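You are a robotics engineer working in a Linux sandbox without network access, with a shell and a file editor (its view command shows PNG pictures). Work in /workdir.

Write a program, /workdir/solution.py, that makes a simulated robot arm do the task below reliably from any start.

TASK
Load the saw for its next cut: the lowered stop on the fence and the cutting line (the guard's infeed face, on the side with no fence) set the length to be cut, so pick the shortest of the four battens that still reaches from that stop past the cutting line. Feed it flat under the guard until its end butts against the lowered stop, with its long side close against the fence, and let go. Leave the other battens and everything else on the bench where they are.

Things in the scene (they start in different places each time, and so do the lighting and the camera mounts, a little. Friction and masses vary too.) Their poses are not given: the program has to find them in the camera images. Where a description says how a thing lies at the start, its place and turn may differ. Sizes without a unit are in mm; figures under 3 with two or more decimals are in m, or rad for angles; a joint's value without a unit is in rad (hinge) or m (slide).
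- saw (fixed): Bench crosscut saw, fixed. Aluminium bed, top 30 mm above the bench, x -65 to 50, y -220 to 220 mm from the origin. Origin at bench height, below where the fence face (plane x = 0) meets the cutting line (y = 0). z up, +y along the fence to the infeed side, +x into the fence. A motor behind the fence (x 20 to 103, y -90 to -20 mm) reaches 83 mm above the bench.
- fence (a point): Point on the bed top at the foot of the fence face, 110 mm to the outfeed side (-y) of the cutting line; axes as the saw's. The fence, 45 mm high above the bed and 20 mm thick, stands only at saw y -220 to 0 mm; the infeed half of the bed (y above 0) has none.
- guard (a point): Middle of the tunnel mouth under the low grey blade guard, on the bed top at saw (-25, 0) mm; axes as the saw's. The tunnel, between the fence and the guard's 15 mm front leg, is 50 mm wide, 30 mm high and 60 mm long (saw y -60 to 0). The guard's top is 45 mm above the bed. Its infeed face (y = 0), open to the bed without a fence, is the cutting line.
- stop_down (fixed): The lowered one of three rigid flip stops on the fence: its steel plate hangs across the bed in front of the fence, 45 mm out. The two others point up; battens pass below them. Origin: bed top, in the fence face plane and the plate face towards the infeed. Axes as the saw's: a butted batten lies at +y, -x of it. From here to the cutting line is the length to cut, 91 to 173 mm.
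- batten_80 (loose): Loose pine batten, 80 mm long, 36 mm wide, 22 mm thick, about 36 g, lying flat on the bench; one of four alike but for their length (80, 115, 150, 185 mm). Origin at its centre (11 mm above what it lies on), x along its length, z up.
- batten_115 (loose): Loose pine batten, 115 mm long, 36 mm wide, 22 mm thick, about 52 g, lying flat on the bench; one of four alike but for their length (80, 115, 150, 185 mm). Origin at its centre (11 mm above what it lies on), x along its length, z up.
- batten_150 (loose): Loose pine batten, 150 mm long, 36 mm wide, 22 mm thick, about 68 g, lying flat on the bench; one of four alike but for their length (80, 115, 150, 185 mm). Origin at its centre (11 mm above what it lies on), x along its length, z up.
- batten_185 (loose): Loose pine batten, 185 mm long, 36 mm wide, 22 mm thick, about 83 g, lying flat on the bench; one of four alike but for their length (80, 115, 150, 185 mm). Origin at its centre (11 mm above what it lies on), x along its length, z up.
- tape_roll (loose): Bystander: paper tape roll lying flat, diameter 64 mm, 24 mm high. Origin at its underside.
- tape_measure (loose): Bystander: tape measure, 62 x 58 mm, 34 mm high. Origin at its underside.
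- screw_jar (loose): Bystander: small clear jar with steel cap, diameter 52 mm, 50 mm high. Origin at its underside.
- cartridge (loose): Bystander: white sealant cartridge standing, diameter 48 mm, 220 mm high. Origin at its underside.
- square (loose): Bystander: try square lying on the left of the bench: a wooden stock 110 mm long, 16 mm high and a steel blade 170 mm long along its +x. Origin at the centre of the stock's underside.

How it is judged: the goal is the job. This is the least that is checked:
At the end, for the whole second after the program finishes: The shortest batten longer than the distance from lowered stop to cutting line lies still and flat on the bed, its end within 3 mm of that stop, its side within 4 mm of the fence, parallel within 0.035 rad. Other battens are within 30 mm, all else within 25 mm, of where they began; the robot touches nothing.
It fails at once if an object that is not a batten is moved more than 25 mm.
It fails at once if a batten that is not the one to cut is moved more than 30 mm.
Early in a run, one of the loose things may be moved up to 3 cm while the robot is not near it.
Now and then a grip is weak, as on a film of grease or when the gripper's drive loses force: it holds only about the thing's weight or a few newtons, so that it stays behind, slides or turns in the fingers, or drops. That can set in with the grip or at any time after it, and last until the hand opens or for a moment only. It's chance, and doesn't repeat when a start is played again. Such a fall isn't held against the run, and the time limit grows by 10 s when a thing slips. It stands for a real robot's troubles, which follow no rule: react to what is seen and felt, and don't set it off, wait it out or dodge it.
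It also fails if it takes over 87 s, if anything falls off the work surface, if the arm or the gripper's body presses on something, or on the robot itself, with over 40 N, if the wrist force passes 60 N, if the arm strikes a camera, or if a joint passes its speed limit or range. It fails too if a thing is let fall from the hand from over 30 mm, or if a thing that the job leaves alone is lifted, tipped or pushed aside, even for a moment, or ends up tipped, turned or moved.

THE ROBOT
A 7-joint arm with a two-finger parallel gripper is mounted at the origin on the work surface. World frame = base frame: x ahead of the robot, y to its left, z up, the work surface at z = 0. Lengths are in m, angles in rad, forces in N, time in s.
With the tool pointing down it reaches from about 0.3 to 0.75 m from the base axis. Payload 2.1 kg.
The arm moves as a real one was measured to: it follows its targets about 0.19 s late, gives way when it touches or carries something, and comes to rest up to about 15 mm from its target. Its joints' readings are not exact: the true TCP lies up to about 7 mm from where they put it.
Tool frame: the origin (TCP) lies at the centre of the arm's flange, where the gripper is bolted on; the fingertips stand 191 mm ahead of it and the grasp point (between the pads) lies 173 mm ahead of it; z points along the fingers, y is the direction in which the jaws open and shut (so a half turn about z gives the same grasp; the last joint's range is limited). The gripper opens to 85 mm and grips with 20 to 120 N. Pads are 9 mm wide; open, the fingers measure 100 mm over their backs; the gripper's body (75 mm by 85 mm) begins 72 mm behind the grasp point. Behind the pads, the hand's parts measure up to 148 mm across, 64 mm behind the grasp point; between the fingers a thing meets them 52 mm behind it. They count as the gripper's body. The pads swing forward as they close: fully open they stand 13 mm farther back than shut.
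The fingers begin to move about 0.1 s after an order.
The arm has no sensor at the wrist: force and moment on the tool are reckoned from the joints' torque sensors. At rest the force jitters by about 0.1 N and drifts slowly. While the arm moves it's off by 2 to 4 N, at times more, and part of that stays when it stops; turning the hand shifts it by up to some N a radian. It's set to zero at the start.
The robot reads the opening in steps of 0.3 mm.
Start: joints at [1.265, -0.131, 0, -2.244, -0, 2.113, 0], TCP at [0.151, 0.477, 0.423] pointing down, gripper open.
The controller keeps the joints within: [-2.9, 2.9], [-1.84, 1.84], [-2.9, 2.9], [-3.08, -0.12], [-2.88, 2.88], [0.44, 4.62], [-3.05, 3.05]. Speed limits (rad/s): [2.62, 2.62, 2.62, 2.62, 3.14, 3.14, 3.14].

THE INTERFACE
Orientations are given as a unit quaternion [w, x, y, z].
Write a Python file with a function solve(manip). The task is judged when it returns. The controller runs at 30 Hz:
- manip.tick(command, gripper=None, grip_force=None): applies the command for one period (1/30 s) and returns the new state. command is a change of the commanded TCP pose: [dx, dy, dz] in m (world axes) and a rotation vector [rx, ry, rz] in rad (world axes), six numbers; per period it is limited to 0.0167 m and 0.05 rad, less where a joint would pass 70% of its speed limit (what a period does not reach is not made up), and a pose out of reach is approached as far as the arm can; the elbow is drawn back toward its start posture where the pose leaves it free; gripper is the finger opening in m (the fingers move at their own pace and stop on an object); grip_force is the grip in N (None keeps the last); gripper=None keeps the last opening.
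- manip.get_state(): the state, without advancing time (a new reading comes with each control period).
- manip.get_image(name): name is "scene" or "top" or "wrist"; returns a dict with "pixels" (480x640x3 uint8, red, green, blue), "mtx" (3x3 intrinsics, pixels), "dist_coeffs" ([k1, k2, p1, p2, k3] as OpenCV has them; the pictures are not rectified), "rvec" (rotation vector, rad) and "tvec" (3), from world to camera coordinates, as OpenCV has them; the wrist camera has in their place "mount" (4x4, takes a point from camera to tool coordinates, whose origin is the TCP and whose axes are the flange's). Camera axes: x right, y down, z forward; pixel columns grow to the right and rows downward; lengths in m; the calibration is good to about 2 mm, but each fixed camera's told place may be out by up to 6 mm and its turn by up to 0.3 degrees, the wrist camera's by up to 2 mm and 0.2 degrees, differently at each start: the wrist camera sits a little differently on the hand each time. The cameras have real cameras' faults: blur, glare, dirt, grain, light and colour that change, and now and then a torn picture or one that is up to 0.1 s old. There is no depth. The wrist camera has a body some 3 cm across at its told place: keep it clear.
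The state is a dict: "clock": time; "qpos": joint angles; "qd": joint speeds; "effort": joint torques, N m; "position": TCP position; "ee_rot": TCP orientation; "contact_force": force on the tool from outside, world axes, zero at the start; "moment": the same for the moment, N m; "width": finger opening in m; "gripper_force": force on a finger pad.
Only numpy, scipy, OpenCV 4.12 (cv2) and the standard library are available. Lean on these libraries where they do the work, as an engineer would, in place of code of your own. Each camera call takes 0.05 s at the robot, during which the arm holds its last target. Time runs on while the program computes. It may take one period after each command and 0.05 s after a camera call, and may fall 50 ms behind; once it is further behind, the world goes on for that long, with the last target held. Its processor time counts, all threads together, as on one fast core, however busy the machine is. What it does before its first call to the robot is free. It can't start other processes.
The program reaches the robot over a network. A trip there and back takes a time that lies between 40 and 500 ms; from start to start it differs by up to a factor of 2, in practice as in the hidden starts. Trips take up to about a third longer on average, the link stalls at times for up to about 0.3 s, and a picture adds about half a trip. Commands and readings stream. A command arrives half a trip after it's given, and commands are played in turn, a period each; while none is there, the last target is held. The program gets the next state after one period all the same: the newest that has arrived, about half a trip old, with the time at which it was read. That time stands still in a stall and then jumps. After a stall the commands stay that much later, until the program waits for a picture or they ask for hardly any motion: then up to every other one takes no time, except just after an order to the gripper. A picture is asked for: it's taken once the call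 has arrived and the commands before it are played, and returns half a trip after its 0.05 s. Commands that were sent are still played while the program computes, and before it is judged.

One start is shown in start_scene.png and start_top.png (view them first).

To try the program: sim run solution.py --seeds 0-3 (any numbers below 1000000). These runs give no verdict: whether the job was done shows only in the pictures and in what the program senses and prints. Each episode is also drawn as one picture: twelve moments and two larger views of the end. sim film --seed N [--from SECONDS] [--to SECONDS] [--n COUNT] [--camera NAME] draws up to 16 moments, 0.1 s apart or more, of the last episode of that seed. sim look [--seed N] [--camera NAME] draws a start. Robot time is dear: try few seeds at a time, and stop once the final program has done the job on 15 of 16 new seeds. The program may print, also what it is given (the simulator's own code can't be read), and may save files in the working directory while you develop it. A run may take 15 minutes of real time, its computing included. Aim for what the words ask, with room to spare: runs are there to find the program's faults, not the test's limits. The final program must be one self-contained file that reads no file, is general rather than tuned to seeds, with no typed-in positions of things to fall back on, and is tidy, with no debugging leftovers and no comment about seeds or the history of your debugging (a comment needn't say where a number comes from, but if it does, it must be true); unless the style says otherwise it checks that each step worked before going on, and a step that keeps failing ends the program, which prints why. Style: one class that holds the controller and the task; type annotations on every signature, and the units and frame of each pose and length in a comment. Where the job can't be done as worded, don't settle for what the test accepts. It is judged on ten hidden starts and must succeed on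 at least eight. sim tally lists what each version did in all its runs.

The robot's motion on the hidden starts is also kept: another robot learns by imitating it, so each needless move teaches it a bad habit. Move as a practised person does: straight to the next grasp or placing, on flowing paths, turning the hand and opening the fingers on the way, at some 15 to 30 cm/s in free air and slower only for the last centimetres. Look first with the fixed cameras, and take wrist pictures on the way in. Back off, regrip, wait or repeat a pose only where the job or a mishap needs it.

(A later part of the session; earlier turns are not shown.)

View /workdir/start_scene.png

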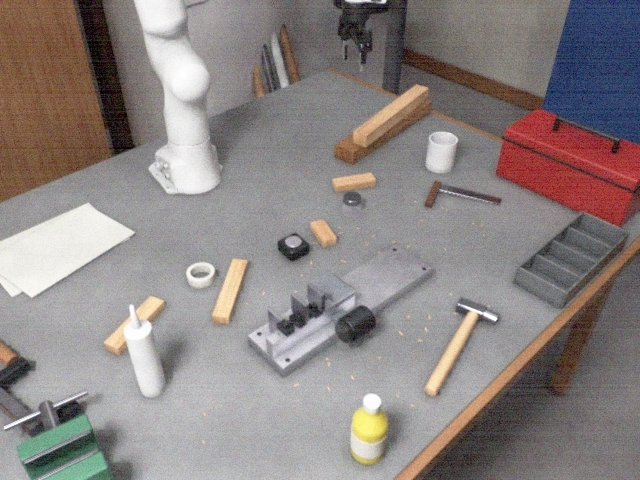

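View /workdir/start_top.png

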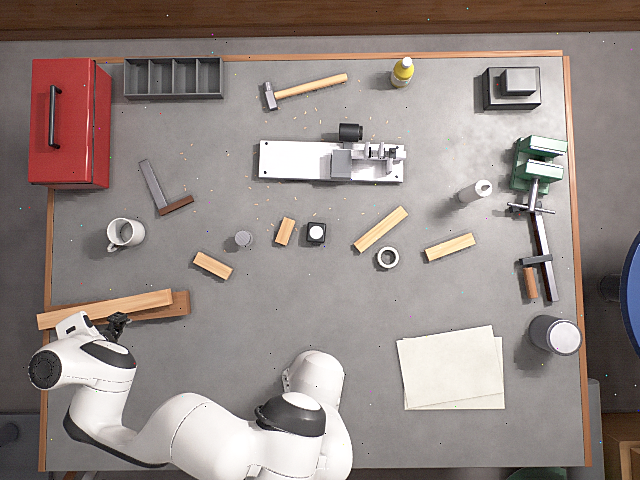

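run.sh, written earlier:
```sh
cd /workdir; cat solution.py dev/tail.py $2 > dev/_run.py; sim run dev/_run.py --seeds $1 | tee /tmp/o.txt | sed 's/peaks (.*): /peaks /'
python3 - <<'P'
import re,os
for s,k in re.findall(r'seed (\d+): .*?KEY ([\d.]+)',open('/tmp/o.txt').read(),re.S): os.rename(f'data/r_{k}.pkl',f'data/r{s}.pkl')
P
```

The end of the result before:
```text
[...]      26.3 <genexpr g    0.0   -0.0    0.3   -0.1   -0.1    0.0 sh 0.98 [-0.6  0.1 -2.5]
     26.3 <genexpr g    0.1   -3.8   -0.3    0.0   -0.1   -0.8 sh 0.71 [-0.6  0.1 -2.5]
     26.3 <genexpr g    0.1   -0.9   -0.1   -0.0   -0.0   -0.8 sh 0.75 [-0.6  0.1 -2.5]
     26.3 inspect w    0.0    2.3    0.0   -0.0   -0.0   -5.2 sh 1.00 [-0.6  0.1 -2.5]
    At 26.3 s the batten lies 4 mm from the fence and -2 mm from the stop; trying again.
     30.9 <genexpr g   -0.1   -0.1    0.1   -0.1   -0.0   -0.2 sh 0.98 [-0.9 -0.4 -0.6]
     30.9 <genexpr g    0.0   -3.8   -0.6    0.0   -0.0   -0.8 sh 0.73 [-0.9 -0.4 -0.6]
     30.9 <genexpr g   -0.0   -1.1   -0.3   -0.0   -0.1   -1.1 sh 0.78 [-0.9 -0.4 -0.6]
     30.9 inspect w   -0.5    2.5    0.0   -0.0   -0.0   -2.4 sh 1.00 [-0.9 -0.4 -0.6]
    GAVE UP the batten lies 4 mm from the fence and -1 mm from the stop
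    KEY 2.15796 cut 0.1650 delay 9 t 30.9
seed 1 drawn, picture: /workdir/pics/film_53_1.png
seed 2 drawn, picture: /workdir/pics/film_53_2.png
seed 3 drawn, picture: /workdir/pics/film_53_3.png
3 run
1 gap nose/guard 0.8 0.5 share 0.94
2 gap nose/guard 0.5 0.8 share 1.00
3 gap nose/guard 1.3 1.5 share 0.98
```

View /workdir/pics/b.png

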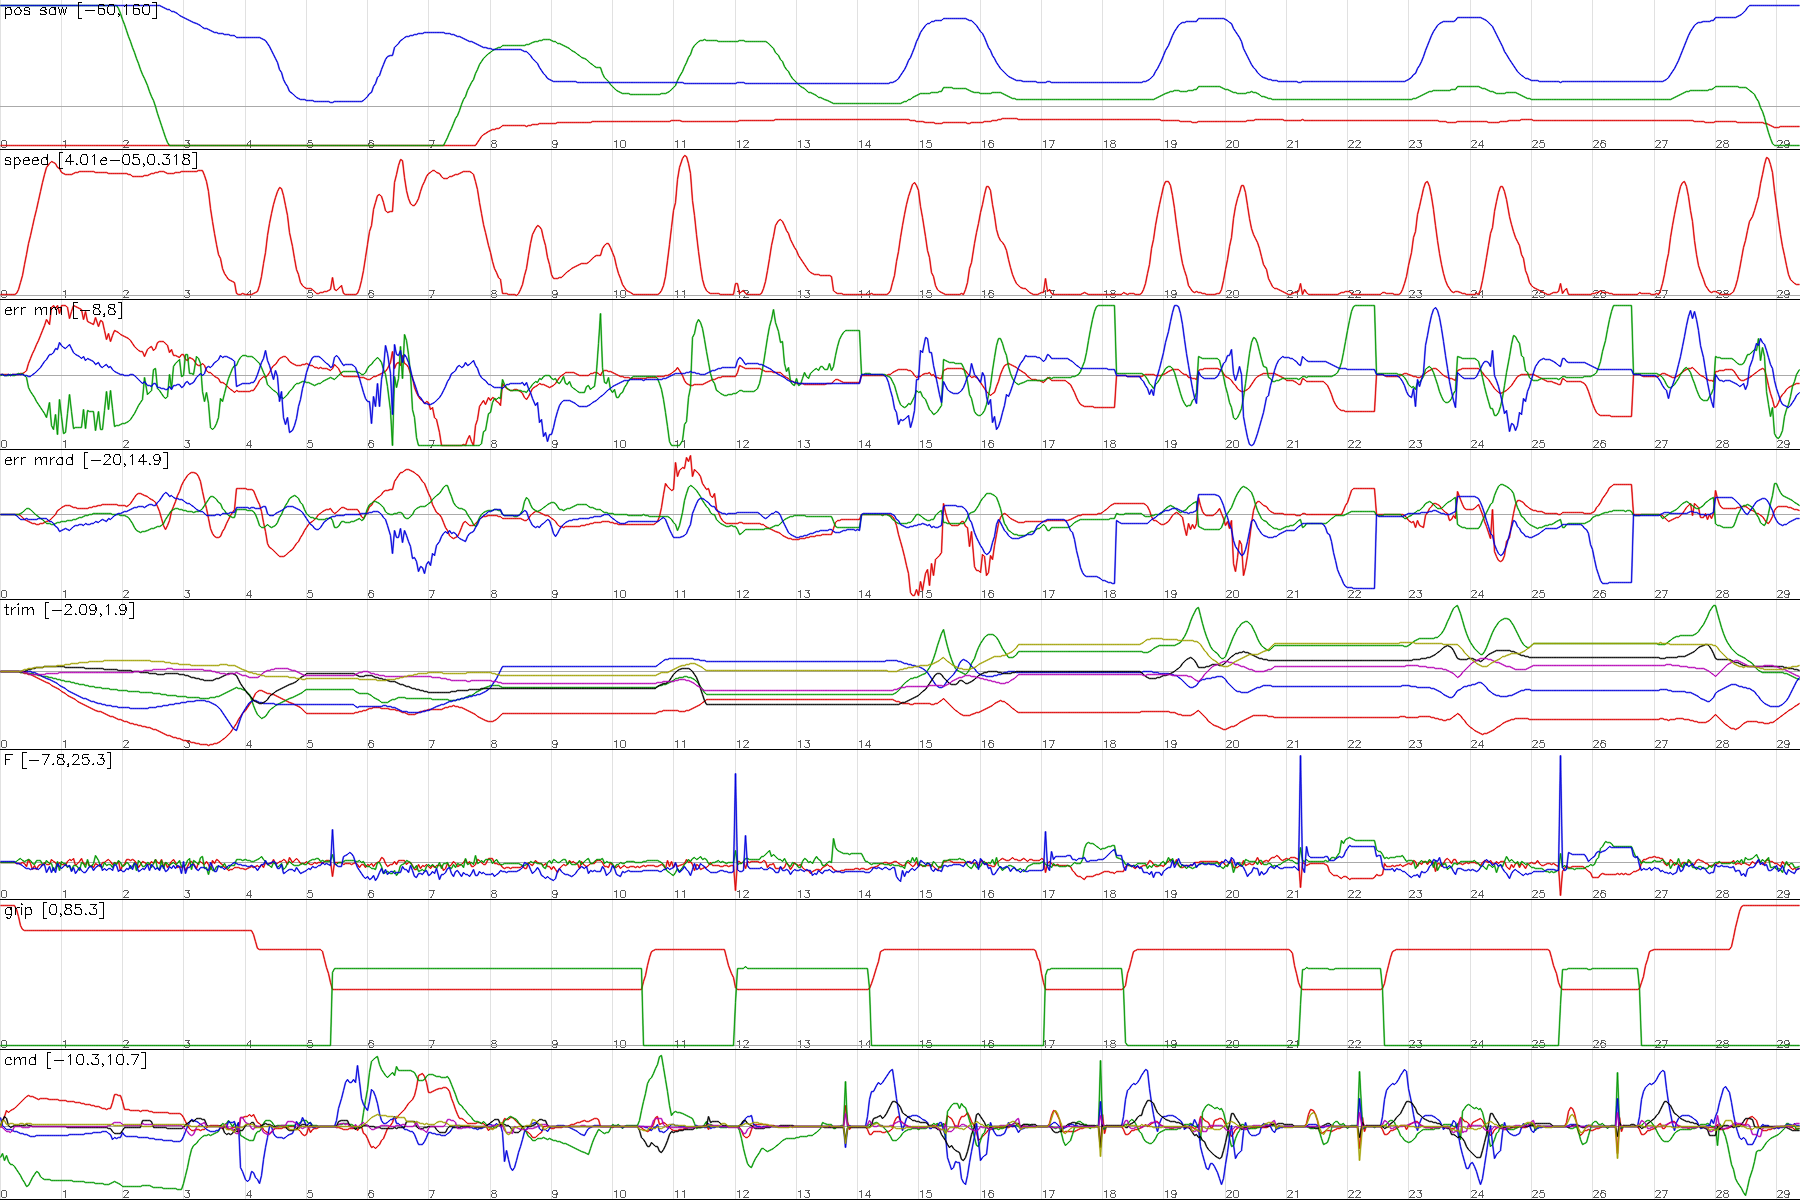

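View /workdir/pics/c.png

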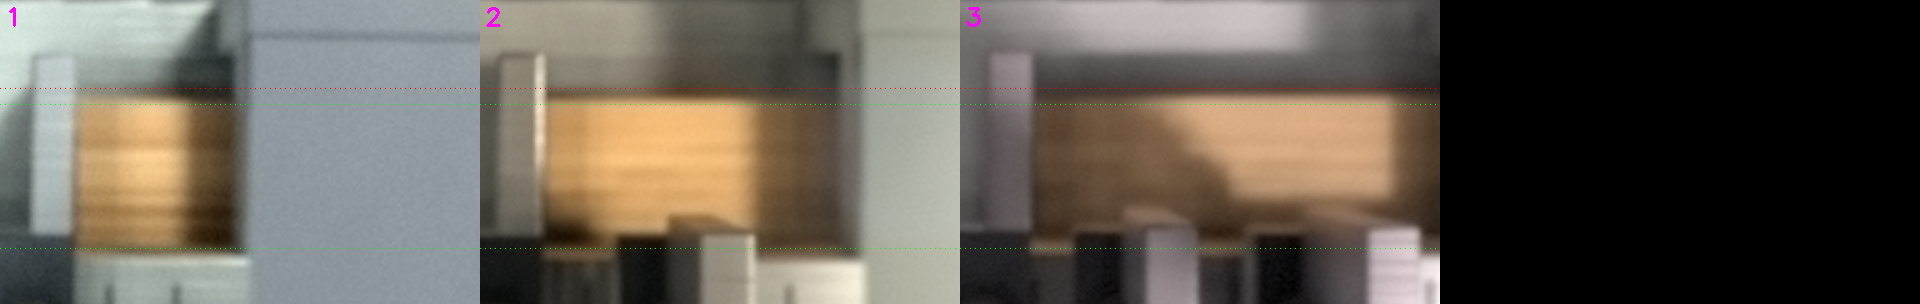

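```bash
cd /workdir; PYTHONPATH=dev python3 - <<'E'
from ed import *
between("def find_overhang","def edge(",'''def wood_profile(view: View, saw: Array, xs: Sequence[float], ys: Sequence[float], axis: int) -> Array:
    """How much light is wood's, each WOOD_STEP along saw x or y (`axis`) at a batten's top.

    The patch spans xs and ys (m) in the pose `saw` (world). Blur shifts no edge in linear light.
    """
    grey, warmth = (rectify(view, channel, saw @ pose(z=BED_Z + THICK), xs, ys, WOOD_STEP)
                    for channel in ("grey", "warmth"))
    metal = np.percentile(warmth.mean(axis=1 - axis), 10)
    wood = np.exp(GAMMA * grey) * np.clip(warmth - metal, 0, None) * (blurred(warmth, 2) > metal + 0.06)
    return wood.mean(axis=1 - axis)


def find_overhang(view: View, saw: Array) -> float | None:
    """How far (m) a batten sticks out of the guard, as far as can be seen; `saw` in world."""
    strip = rectify(view, "warmth", saw @ pose(z=BED_Z + THICK), (-0.034, -0.014), (0, 0.13), WOOD_STEP).mean(axis=0)
    peak = strip[:40].argmax()
    level = (strip[peak] + np.percentile(strip[peak:], 10)) / 2
    if strip[peak] - level < 0.04:
        return None
    return float(WOOD_STEP * (peak + np.argmax(strip[peak:] < level) - 0.5))


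def find_gap(view: View, saw: Array, ys: Sequence[float]) -> float:
    """A batten's distance (m) from the fence over a span of saw y (m), from its outer edge."""
    xs = (-0.054, -0.028)  # m, saw frame
    rise = ndimage.gaussian_filter1d(wood_profile(view, saw, xs, ys, 0), 2, order=1)
    return float(-WIDTH - xs[0] - WOOD_STEP * rise[:-10].argmax())


''')
between("def wood_profile","def find_overhang","")
between("def find_gap","def edge(",'''def find_gap(view: View, saw: Array, ys: Sequence[float]) -> float:
    """A batten's distance (m) from the fence, by its outer edge over a span of saw y (m); `saw` in world."""
    xs = (-0.054, -0.028)  # m, saw frame
    grey, warmth = (rectify(view, channel, saw @ pose(z=BED_Z + THICK), xs, ys, FINE).mean(axis=1)
                    for channel in ("grey", "warmth"))
    wood = np.exp(GAMMA * grey) * np.maximum(warmth - np.percentile(warmth, 20) - 0.03, 0)
    rise = ndimage.gaussian_filter1d(wood, 2, order=1)
    return float(-WIDTH - xs[0] - FINE * rise[:-10].argmax())


''')
import ed;ed.s=ed.s.replace("WOOD_STEP","FINE")
rep("np.exp(2.2 * view[channel])","np.exp(GAMMA * view[channel])")
rep("    # Brightness is taken back to linear light, in which blur does not shift an edge.\n","")
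rep("\n# Battens, m.","FINE = 0.0005  # m, grid for close measurements in a picture\nGAMMA = 2.2  # takes brightness back to linear light, in which blur shifts no edge\n\n# Battens, m.")
between("        mask(view, saw, (BED_X[0], 0.02), (GUARD_Y","        short =",'''        # The gap is measured either side of the guard (m, saw y), and carried on to the stop.
        spans = np.array([[max(0.006 - self.cut, -0.11), GUARD_Y - 0.007], [0.006, np.clip(overhang - 0.002, 0.008, 0.025)]])
        slope, at_mouth = np.polyfit(spans.mean(axis=1), [find_gap(view, saw, ys) for ys in spans], 1)
        centre = overhang - self.length / 2
        self.batten = self.on_bed(centre, at_mouth + slope * centre) @ pose(yaw=slope)
        gap = max(at_mouth, at_mouth - slope * self.cut)
''')
rep("self.length - self.cut - 0.007, 0.0065, 0.011","self.length - self.cut - 0.007, 0.0065, 0.011")
rep("            self.move([(self.end_grip(), FAST)])","            self.move([(pose(*SLACK * self.saw[:3, 1]) @ self.end_grip(), FAST)], then=0.0)")
rep("# How it follows","SLACK = 0.0015  # m, travel that the readings show but the hand does not make when it turns back\n# How it follows")
rep('''touching: bool = False) -> None:
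        """Sweep the hand past corners (pose in world, speed in m/s), minding force and grip."""''','''touching: bool = False,
             then: float | None = None) -> None:
        """Sweep the hand past corners (pose in world, speed in m/s), minding force and grip.

        `then` is an opening (m) that the fingers start for just as the hand arrives.
        """''')
rep('''        for row in rows:
            self.step(pose(*row), touching)
''','''        for index, row in enumerate(rows):
            if then is not None and index >= len(rows) - 4:
                self.opening = then
            self.step(pose(*row), touching)
''')
rep('''"""Lower the open hand along its fingers to a pose in world."""''','''"""Lower the open hand along its fingers to a pose in world, where it starts to shut."""''')
rep("(grip, SLOW)])","(grip, SLOW)], then=0.0)")
rep("0.108, 0.051","0.110, 0.054")
save()
E
sed -i "s/if 'note' not in SawLoader.__dict__:/if not any(f.name=='<genexpr>' for f in _tb.extract_stack()[-2:]) or np.allclose(guess,j.saw):/" dev/tail.py
cat > dev/t3.py <<'E'
import sys;sys.path.insert(0,'.')
from k import *
from solution import *
class M:
    def get_state(s):return s.st
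    def get_image(s,n):return s.im
    def tick(s,*a,**k):return s.st
for s in sys.argv[1:]:
    d=pickle.load(open(f'data/r{s}.pkl','rb'))
    for n,im,st in d['ims'][2:-1]:
        if abs(relative(d['saw'],kinematics(st['qpos'])[0])[:2,3]-(-.024,.03)).max()<.01:
            m=M();m.st=st;m.im=im;j=SawLoader(m);j.saw=d['saw']@pose(-.001,-.002,0,-.004);j.cut=d['cut'];j.length=d['length'];print(s,end=' ')
            try:j.inspect()
            except RuntimeError as e:print(e)
E
python3 dev/t3.py 1 2 3; bash dev/run.sh 6-9; python3 dev/show.py 6 7 8 9; python3 dev/truth.py 6 7 8 9
```

View /workdir/pics/a.png

```text
1 Loaded the 115 mm batten for a cut of 98 mm; by camera 1.1 mm from the fence, 0.3 mm from the stop.
2 Loaded the 150 mm batten for a cut of 129 mm; by camera 0.5 mm from the fence, 1.3 mm from the stop.
3 Loaded the 185 mm batten for a cut of 165 mm; by camera 0.9 mm from the fence, -1.2 mm from the stop.
3 Loaded the 185 mm batten for a cut of 165 mm; by camera 1.4 mm from the fence, -1.7 mm from the stop.
3 Loaded the 185 mm batten for a cut of 165 mm; by camera 1.9 mm from the fence, -1.7 mm from the stop.
3 Loaded the 185 mm batten for a cut of 165 mm; by camera 2.4 mm from the fence, -1.2 mm from the stop.
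seed 6: ran (23.04 s, 0.16 s of it while the program computed)
  peaks {'wrist_N': 15.27, 'joint_speed': 0.37}
  printed:
      5.6 fit w      -4.2   -0.7    7.2    0.0    0.1    0.8 sh 1.00 [-0.1 -4.6  1.1]
     11.4 line_up w    0.9    0.8   -0.5   -0.0  -49.9    0.4 sh 1.00 [-1.9 -0.7 -0.5]
     11.4 line_up g    4.3   -0.0    3.2    0.5   -0.0  -12.7 sh 1.00 [-1.9 -0.7 -0.5]
     19.5 <genexpr g    1.8   -0.2   -0.1    0.1    0.1    0.6 sh 0.93 [-0.4  0.   0.8]
    Loaded the 150 mm batten for a cut of 137 mm; by camera 1.0 mm from the fence, 2.8 mm from the stop.
    KEY 2.19312 cut 0.1370 delay 13 t 19.5
seed 7: ran (18.4 s, 0.17 s of it while the program computed)
  peaks {'wrist_N': 6.82, 'joint_speed': 0.38}
  printed:
      3.2 fit w      -0.8    0.6   -0.0   -0.0    0.5   -1.5 sh 1.00 [-0.5  1.4 -0.3]
      7.4 line_up w   -1.2    0.1    0.0    0.0   42.6    0.2 sh 1.00 [-0.6  0.8  0.5]
      7.4 line_up g    4.5   -0.0    2.3    0.5   -0.0  -12.6 sh 1.00 [-0.6  0.8  0.5]
     15.2 <genexpr g    0.5    0.7    0.2   -0.1   -0.1    1.9 sh 0.96 [ 0.3 -0.7 -0.7]
    Loaded the 185 mm batten for a cut of 168 mm; by camera 0.0 mm from the fence, -0.7 mm from the stop.
    KEY 2.13717 cut 0.1675 delay 10 t 15.2
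seed 8: ran (22.59 s, 0.23 s of it while the program computed)
  peaks {'wrist_N': 10.62, 'joint_speed': 0.43}
  printed:
      3.9 fit w      -3.2   -0.4    3.6   -0.1    0.1   -2.7 sh 1.00 [ 2.2  1.2 -0.5]
      7.7 line_up w   -0.3   -0.4    0.1    0.0   -9.2   -0.5 sh 1.00 [0.9 0.8 0. ]
      7.7 line_up g    1.6   -0.0   -0.3    0.1    0.0  -12.3 sh 0.99 [0.9 0.8 0. ]
     14.9 <genexpr g    3.0   -0.0   -0.3    0.1   -0.1    1.4 sh 0.87 [ 2.   0.3 -1.5]
    At 14.9 s the batten lies 2 mm from the fence and 4 mm from the stop; trying again.
     19.5 <genexpr g   -1.3   -0.5   -0.3    0.0    0.0   -0.2 sh 0.87 [1.3 0.7 0.2]
    Loaded the 150 mm batten for a cut of 134 mm; by camera 1.4 mm from the fence, 3.3 mm from the stop.
    KEY 2.19878 cut 0.1335 delay 9 t 19.5
seed 9: ran (19.03 s, 0.17 s of it while the program computed)
  peaks {'wrist_N': 8.38, 'joint_speed': 0.34}
  printed:
      4.6 fit w      -1.6   -0.9    0.2   -0.0    0.4  -21.6 sh 1.00 [-0.9  0.7  0.2]
      9.0 line_up w    3.8    0.7    0.4   -0.0   14.4   -0.1 sh 1.00 [ 0.1  1.1 -1.6]
      9.0 line_up g   -3.9    0.0   -0.2    0.1   -0.0   -5.6 sh 1.00 [ 0.1  1.1 -1.6]
     15.9 <genexpr g    1.6    0.4    0.5    0.1   -0.1    2.5 sh 0.86 [ 0.2  0.9 -1.3]
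    Loaded the 115 mm batten for a cut of 91 mm; by camera 3.2 mm from the fence, 0.7 mm from the stop.
    KEY 2.19457 cut 0.0910 delay 11 t 15.9
seed 6 drawn, picture: /workdir/pics/film_57_6.png
seed 7 drawn, picture: /workdir/pics/film_57_7.png
seed 8 drawn, picture: /workdir/pics/film_57_8.png
seed 9 drawn, picture: /workdir/pics/film_57_9.png
4 run
6 gap nose/guard 1.0 1.0 share 0.95
7 gap nose/guard 1.0 0.0 share 0.96
8 gap nose/guard 1.5 0.8 share 0.92
9 gap nose/guard 1.3 1.8 share 0.83
```

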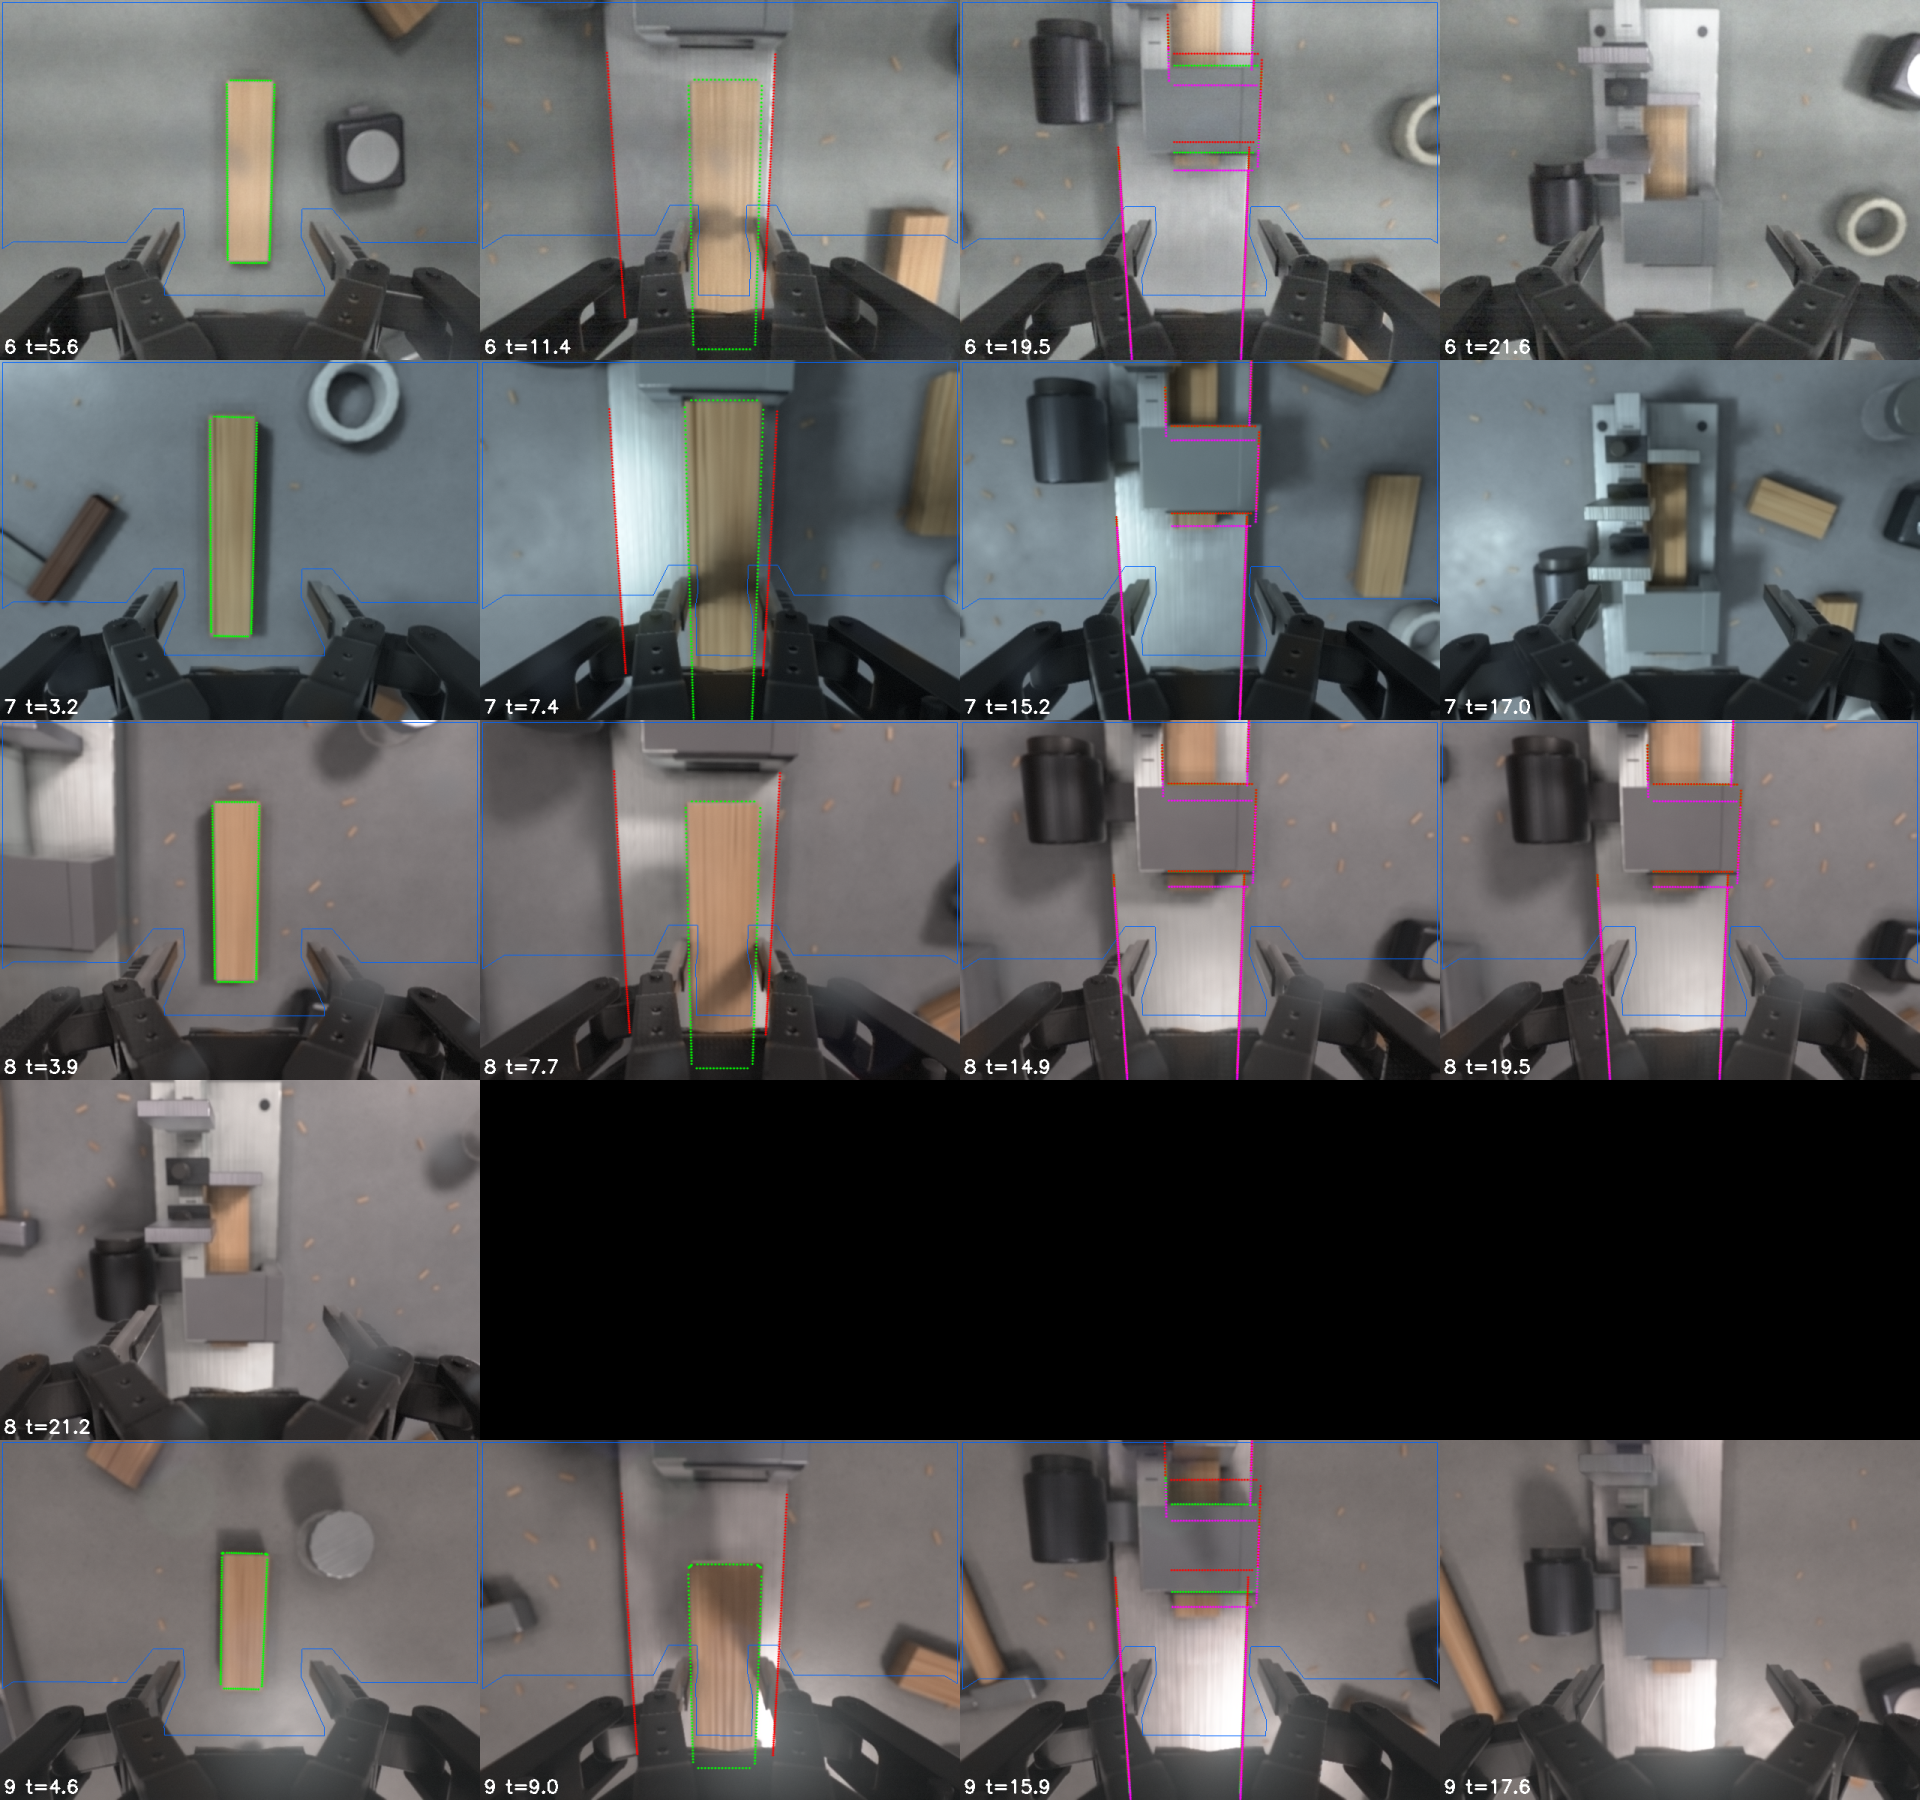

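```bash
cd /workdir; cat > dev/t4.py <<'E'
import sys;sys.path.insert(0,'.')
from k import *
from solution import *
np.set_printoptions(precision=1)
o=[]
for s in sys.argv[1:]:
    d=pickle.load(open(f'data/r{s}.pkl','rb'));l=d['log'];g=np.array([x[2]['gripper_force'] for x in l])>15;txt=''
    for i in np.nonzero(g[:-1]&~g[1:])[0][:2]:
        i-=0 if not txt else 6
        e=twist_between(l[i-d['delay']][0],kinematics(l[i][2]['qpos'])[0]@HAND)*1e3;txt+=f" e{e[[0,1,2,5]]} dF{l[i][2]['contact_force']-l[min(i+14,len(l)-1)][2]['contact_force']}"
    for n,im,st in d['ims'][2:-1]:
        if abs(relative(d['saw'],kinematics(st['qpos'])[0])[:2,3]-(-.024,.03)).max()<.012:
            v=make_view(im,kinematics(st['qpos'])[0]@im['mount']);v['clear'][280:]=0;v['rgb']=im['pixels']
            T,sh=fit_outline(v,'grey',saw_outline,d['saw'],(.002,.004,.001,.001,.001,.005),12);oh=find_overhang(v,T)
            print(s,'gaps %.1f %.1f short %.1f'%(1e3*find_gap(v,T,(max(.006-d['cut'],-.11),-.067)),1e3*find_gap(v,T,(.006,oh-.002)),1e3*(oh-d['length']+d['cut'])),txt)
            a=rectify(v,'rgb',T@pose(z=.052),(-.055,.012),(-.11,.04),.00025)[...,::-1].copy();a=((cv2.normalize(a,None,0,255,cv2.NORM_MINMAX)/255)**.8*255).astype('u1')
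            for x in(0,-.036,-.04):a[round((x+.055)/.00025),::6]=(0,0,255) if x<-.039 else(0,255,0)
            a[::6,round((d['length']-d['cut']+.11)/.00025)]=0,255,0;cv2.putText(a,s,(5,25),0,.8,(255,0,255),2);o.append(a);break
o+=[o[0]*0]*(-len(o)%3);cv2.imwrite('pics/d.png',np.vstack([np.hstack(o[i:i+3]) for i in range(0,len(o),3)]))
E
python3 dev/t4.py 1 2 3 6 7 8 9
```

View /workdir/pics/d.png

View /workdir/pics/c.png

```text
1 gaps 1.5 0.5 short 0.3  e[ 0.7 -0.5  1.5 -1.7] dF[-0.   2.9  2.5] e[-2.4  8.5  0.7  2.7] dF[-1.7  4.2  0.6]
2 gaps 0.5 0.5 short 1.3  e[ 3.3  2.   8.  -2.5] dF[0.3 2.3 5.3] e[ 0.8  5.9  7.2 -0.6] dF[-2.   2.4  5.5]
3 gaps 1.0 0.5 short -1.7  e[-0.4 -0.1 -0.5 -1.6] dF[-0.2  2.4 -0.5] e[-0.9  5.1 -1.  -3.8] dF[-1.5  2.6 -0.8]
6 gaps 1.0 1.5 short 2.8  e[0.7 1.3 2.9 0.9] dF[ 0.4 -1.7 -2.1] e[ 3.   4.3 10.8 -4.7] dF[-0.8  2.7  7.4]
7 gaps 0.0 0.0 short -0.7  e[-0.3  0.2 -0.9  1.6] dF[0.3 1.6 0.6] e[-0.  -0.1  0.3  1.4] dF[-0.2  2.8 -0.5]
8 gaps 1.5 1.0 short 3.8  e[ 2.   1.9  5.9 -0.5] dF[-0.   2.9 -1. ] e[-1.   8.1  5.5 -1.9] dF[-1.6  2.8  3. ]
9 gaps 1.5 3.5 short 0.8  e[-0.7 -1.8  2.6 -2.4] dF[-0.1  2.8  1.4] e[ -3.    9.5   1.8 -11.7] dF[-4.   5.1  5.1]
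```

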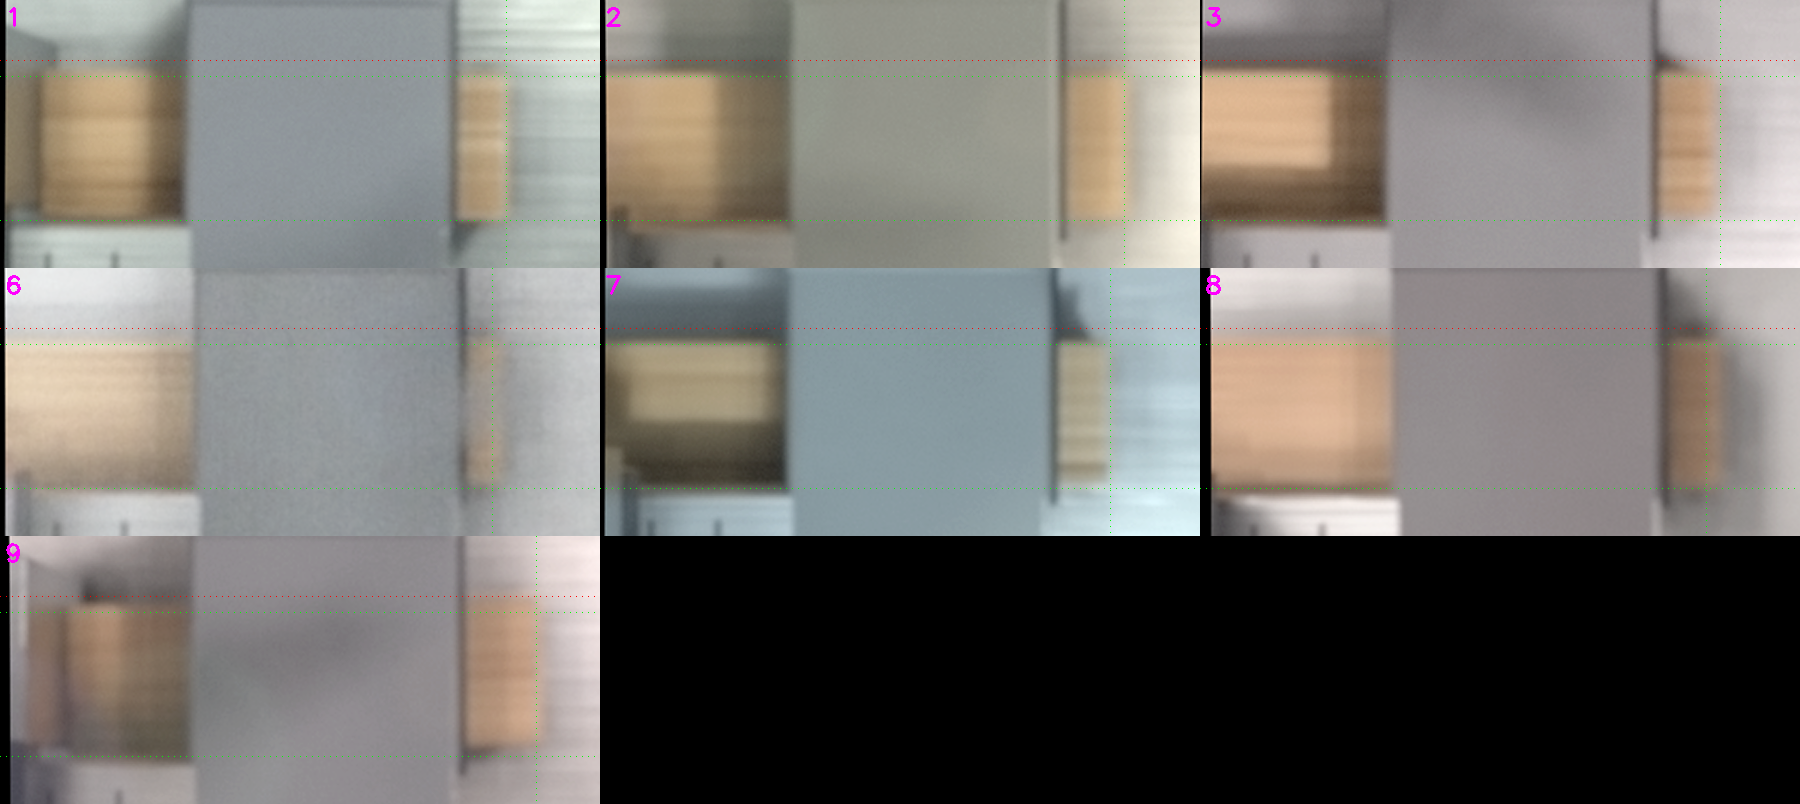

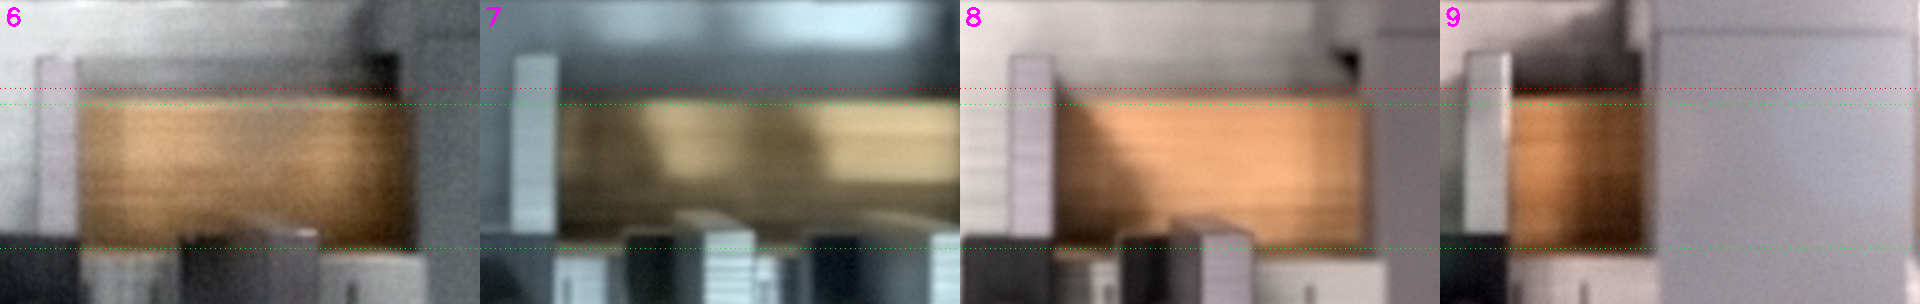

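```bash
cd /workdir; PYTHONPATH=dev python3 - <<'E'
from ed import *
rep("TOE_IN = 0.0028  # the leading end is aimed this much farther into the fence than the gripped one","TOE_IN = 0.02  # rad, by which the batten's leading end is steered into the fence")
rep("TOE_IN / self.cut","TOE_IN")
rep("OPEN, LOOKING, STRADDLE, EMPTY =","GAP_LIMIT, SHORT_LIMIT = 0.0035, 0.0055  # by camera, from fence and stop (known to some 3 mm only)\nOPEN, LOOKING, STRADDLE, EMPTY =")
rep("gap > 0.0032 or short > 0.0035","gap > GAP_LIMIT or short > SHORT_LIMIT")
rep("        self.saw = saw @ pose(y=find_mouth(view, saw))\n","        self.saw = levelled(saw @ pose(y=find_mouth(view, saw)), 0)\n")
rep("        self.saw = saw\n        # The gap","        self.saw = levelled(saw, 0)\n        # The gap")
rep("def relative(",'''def levelled(frame: Array, z: float) -> Array:
    """A pose in world, made level and put at height z (m)."""
    x, y, _, yaw, _, _ = coordinates(frame)
    return pose(x, y, z, yaw)


def relative(''')
between("        floor = self.floor(rough)","    # ------------------------------------------------------------ the job",'''        floor = self.floor(rough)
        flat, share = fit(floor + THICK / 2, 0, (0.01, 0.004, 0.002, 0.002, 0.002, 0.1), 0)
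        # The height of what it lies on is known better than one picture tells it.
        if abs(flat[2, 3] - floor - THICK / 2) < 0.011:
            flat = levelled(flat, floor + THICK / 2)
        fits = [(flat, share)]
        if share < 0.9:
            fits.append(fit(floor + WIDTH / 2, np.pi / 2, (0.01, 0.002, 0.004, 0.002, 0.1, 0.002), 0.05))
            fits += [fit(BED_Z, roll, (0.01, 0.01, 0.015, 0.2, 0.2, 0.1), 0.15) for roll in (0, -0.6, 0.6)]
        fitted, share = max(fits, key=lambda result: result[1])
        return fitted if share > 0.6 else None

''')
rep('''        start = relative(self.saw, self.batten)[1, 3]  # m, saw y of its centre, as are the next
        butted = min(self.length / 2 - self.cut, start)

        toe = pose(x=self.length / 2) @ pose(yaw=TOE_IN) @ pose(x=-self.length / 2)
''','''        _, start, height = relative(self.saw, self.batten)[:3, 3]  # m, its centre in saw, lying on the bed
        butted = min(self.length / 2 - self.cut, start)  # m, saw y of its centre at the stop
        toe = pose(x=self.length / 2) @ pose(yaw=TOE_IN) @ pose(x=-self.length / 2)  # about the gripped end
''')
rep("self.on_bed(y, -FENCE_PRESS, -BED_PRESS) @ toe","self.on_bed(y, -FENCE_PRESS, height - BED_Z - THICK / 2 - BED_PRESS) @ toe")
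rep('''        x, y, _, yaw, _, _ = coordinates(self.batten)
        self.batten = pose(x, y, self.floor(self.batten) + THICK / 2, yaw)
''','''        self.batten = levelled(self.batten, self.floor(self.batten) + THICK / 2)
        x, y, _ = self.batten[:3, 3]
''')
save()
E
cat > dev/drop.py <<'E'
_c={'n':0}
def HOOK(m,g):
    j=m.j
    if _c['n']==0 and j.held is not None and j.target[2,3]>.07:
        k=int(abs(m.ims[0][1]['tvec'][0])*1e6)%3
        if np.linalg.norm(j.target[:2,3]-j.on_bed(.11,0)[:2,3])<(.02,.09,.15)[k]: _c['n']=1;print('forced drop',k)
    if 0<_c['n']<7: _c['n']+=1;return .042
    return g
E
bash dev/run.sh 10-13 dev/drop.py; python3 dev/show.py 10 11 12 13; python3 dev/truth.py 10 11 12 13
```

```text
seed 10: ran (25.37 s, 0.11 s of it while the program computed)
  peaks {'wrist_N': 46.63, 'joint_speed': 0.34}
  printed:
      4.5 fit w      -2.3    0.3    0.0   -0.0    0.2    2.9 sh 1.00 [-0.5 -0.6  0.2]
    forced drop 2
    At 8.5 s the batten slipped out of the fingers; trying again.
     11.4 fit w      -2.5   -1.4    4.4   -0.0   -0.0  -16.2 sh 1.00 [-1.  -0.2 -0.1]
    At 12.8 s the hand met something in its way; trying again.
     15.9 fit w      -2.8   -0.2    4.3   -0.0    0.0    2.5 sh 1.00 [-0.9 -1.3 -0.3]
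    At 17.4 s the hand met something in its way; trying again.
     20.6 fit w      -2.8   -0.4    4.4   -0.0    0.0    1.6 sh 1.00 [-1.6 -0.4  1.2]
    GAVE UP the hand met something in its way
    KEY 2.19565 cut 0.1265 delay 9 t 22.1
seed 11: ran (24.29 s, 0.17 s of it while the program computed)
  peaks {'wrist_N': 5.75, 'joint_speed': 0.41}
  printed:
      3.3 fit w      -2.6    0.5   -2.9   -0.0    0.4    6.5 sh 1.00 [ 1.1 -0.2  0.3]
    forced drop 0
    At 7.4 s the batten is not held by its sides; trying again.
     10.4 fit w      -2.9   -0.2    3.2    0.0    0.0   -4.5 sh 1.00 [0.8 0.7 0.8]
     13.4 line_up w    0.0    0.8    0.3   -0.0   25.9   -0.8 sh 1.00 [-0.   0.1 -0.4]
     13.4 line_up g    9.4   -0.0    0.3    0.3    0.0  -13.2 sh 1.00 [-0.   0.1 -0.4]
     21.0 <genexpr g    1.5    0.1   -2.4    0.0   -0.2   -1.4 sh 0.87 [-0.7 -0.1  0.8]
    Loaded the 185 mm batten for a cut of 170 mm; by camera 1.4 mm from the fence, 2.3 mm from the stop.
    KEY 2.16623 cut 0.1695 delay 10 t 21.0
seed 12: stopped at 22.38 s: the program stopped with an error, or used up its computing time (22.38 s, 0.1 s of it while the program computed)
  peaks {'wrist_N': 37.5, 'joint_speed': 0.41}
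  printed:
    Traceback (most recent call last):
      File "/workdir/dev/_run.py", line 949, in solve
        j.move([(pose(z=.06)@j.target,.3),(j.on_bed(-j.cut+.061,.012,.125),.3)]);j.wrist_view()
        ~~~~~~^^^^^^^^^^^^^^^^^^^^^^^^^^^^^^^^^^^^^^^^^^^^^^^^^^^^^^^^^^^^^^^^^^
      File "/workdir/dev/_run.py", line 561, in move
        raise RuntimeError("the hand met something in its way")
    RuntimeError: the hand met something in its way
      5.3 fit w      -2.9    1.3    0.7   -0.0    0.1    0.4 sh 1.00 [-1.3  1.5  0.8]
    forced drop 2
    At 10.1 s the batten slipped out of the fingers; trying again.
     13.4 fit w      -2.2    0.1    3.0    0.0   -0.1   -7.2 sh 1.00 [-2.1  1.6  0.3]
    At 15.3 s the fingers did not close on the batten; trying again.
    At 16.4 s the hand met something in its way; trying again.
     19.9 fit w      -1.6    0.0    1.9   -0.0   -0.1   -1.1 sh 1.00 [-1.   0.8  0.5]
    GAVE UP the fingers did not close on the batten
    KEY 2.18930 cut 0.1000 delay 14 t 21.6
seed 13: ran (24.76 s, 0.17 s of it while the program computed)
  peaks {'wrist_N': 8.06, 'joint_speed': 0.41}
  printed:
      3.6 fit w      -3.4    0.3    2.0    0.0   -0.1    0.6 sh 1.00 [ 3.7 -1.8  1.2]
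    forced drop 2
    At 7.7 s the batten slipped out of the fingers; trying again.
     10.9 fit w      -3.4   -1.2    3.1    0.0   -0.2   12.4 sh 1.00 [ 2.3 -0.4  0.2]
     14.6 line_up w    4.1    1.1    0.3    0.0  -44.0   -0.1 sh 1.00 [ 2.1  0.5 -2.1]
     14.6 line_up g   -3.7   -0.0   -2.5   -0.2    0.0   -2.0 sh 1.00 [ 2.1  0.5 -2.1]
     21.5 <genexpr g    0.9    0.9   -1.2   -0.1    0.0   -2.6 sh 0.89 [1.8 0.8 1.2]
    Loaded the 115 mm batten for a cut of 92 mm; by camera 2.8 mm from the fence, 0.7 mm from the stop.
    KEY 2.18969 cut 0.0915 delay 11 t 21.5
seed 10 drawn, picture: /workdir/pics/film_61_10.png
seed 11 drawn, picture: /workdir/pics/film_61_11.png
seed 12 drawn, picture: /workdir/pics/film_61_12.png
seed 13 drawn, picture: /workdir/pics/film_61_13.png
4 run
10 gap nose/guard 13.0 8.2 share 0.85
11 gap nose/guard 1.3 1.8 share 0.82
Traceback (most recent call last):
  File "<stdin>", line 2, in <module>
FileNotFoundError: [Errno 2] No such file or directory: 'data/r_2.18930.pkl' -> 'data/r12.pkl'
Traceback (most recent call last):
  File "/workdir/dev/show.py", line 6, in <module>
    d=pickle.load(open(f'data/r{s}.pkl','rb'));o=[]
                  ~~~~^^^^^^^^^^^^^^^^^^^^^^^
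FileNotFoundError: [Errno 2] No such file or directory: 'data/r12.pkl'
Traceback (most recent call last):
  File "/workdir/dev/truth.py", line 7, in <module>
    d=pickle.load(open(f'data/r{s}.pkl','rb'));_,im,st=d['ims'][-1];c=d['cut']
                  ~~~~^^^^^^^^^^^^^^^^^^^^^^^
FileNotFoundError: [Errno 2] No such file or directory: 'data/r12.pkl'
```

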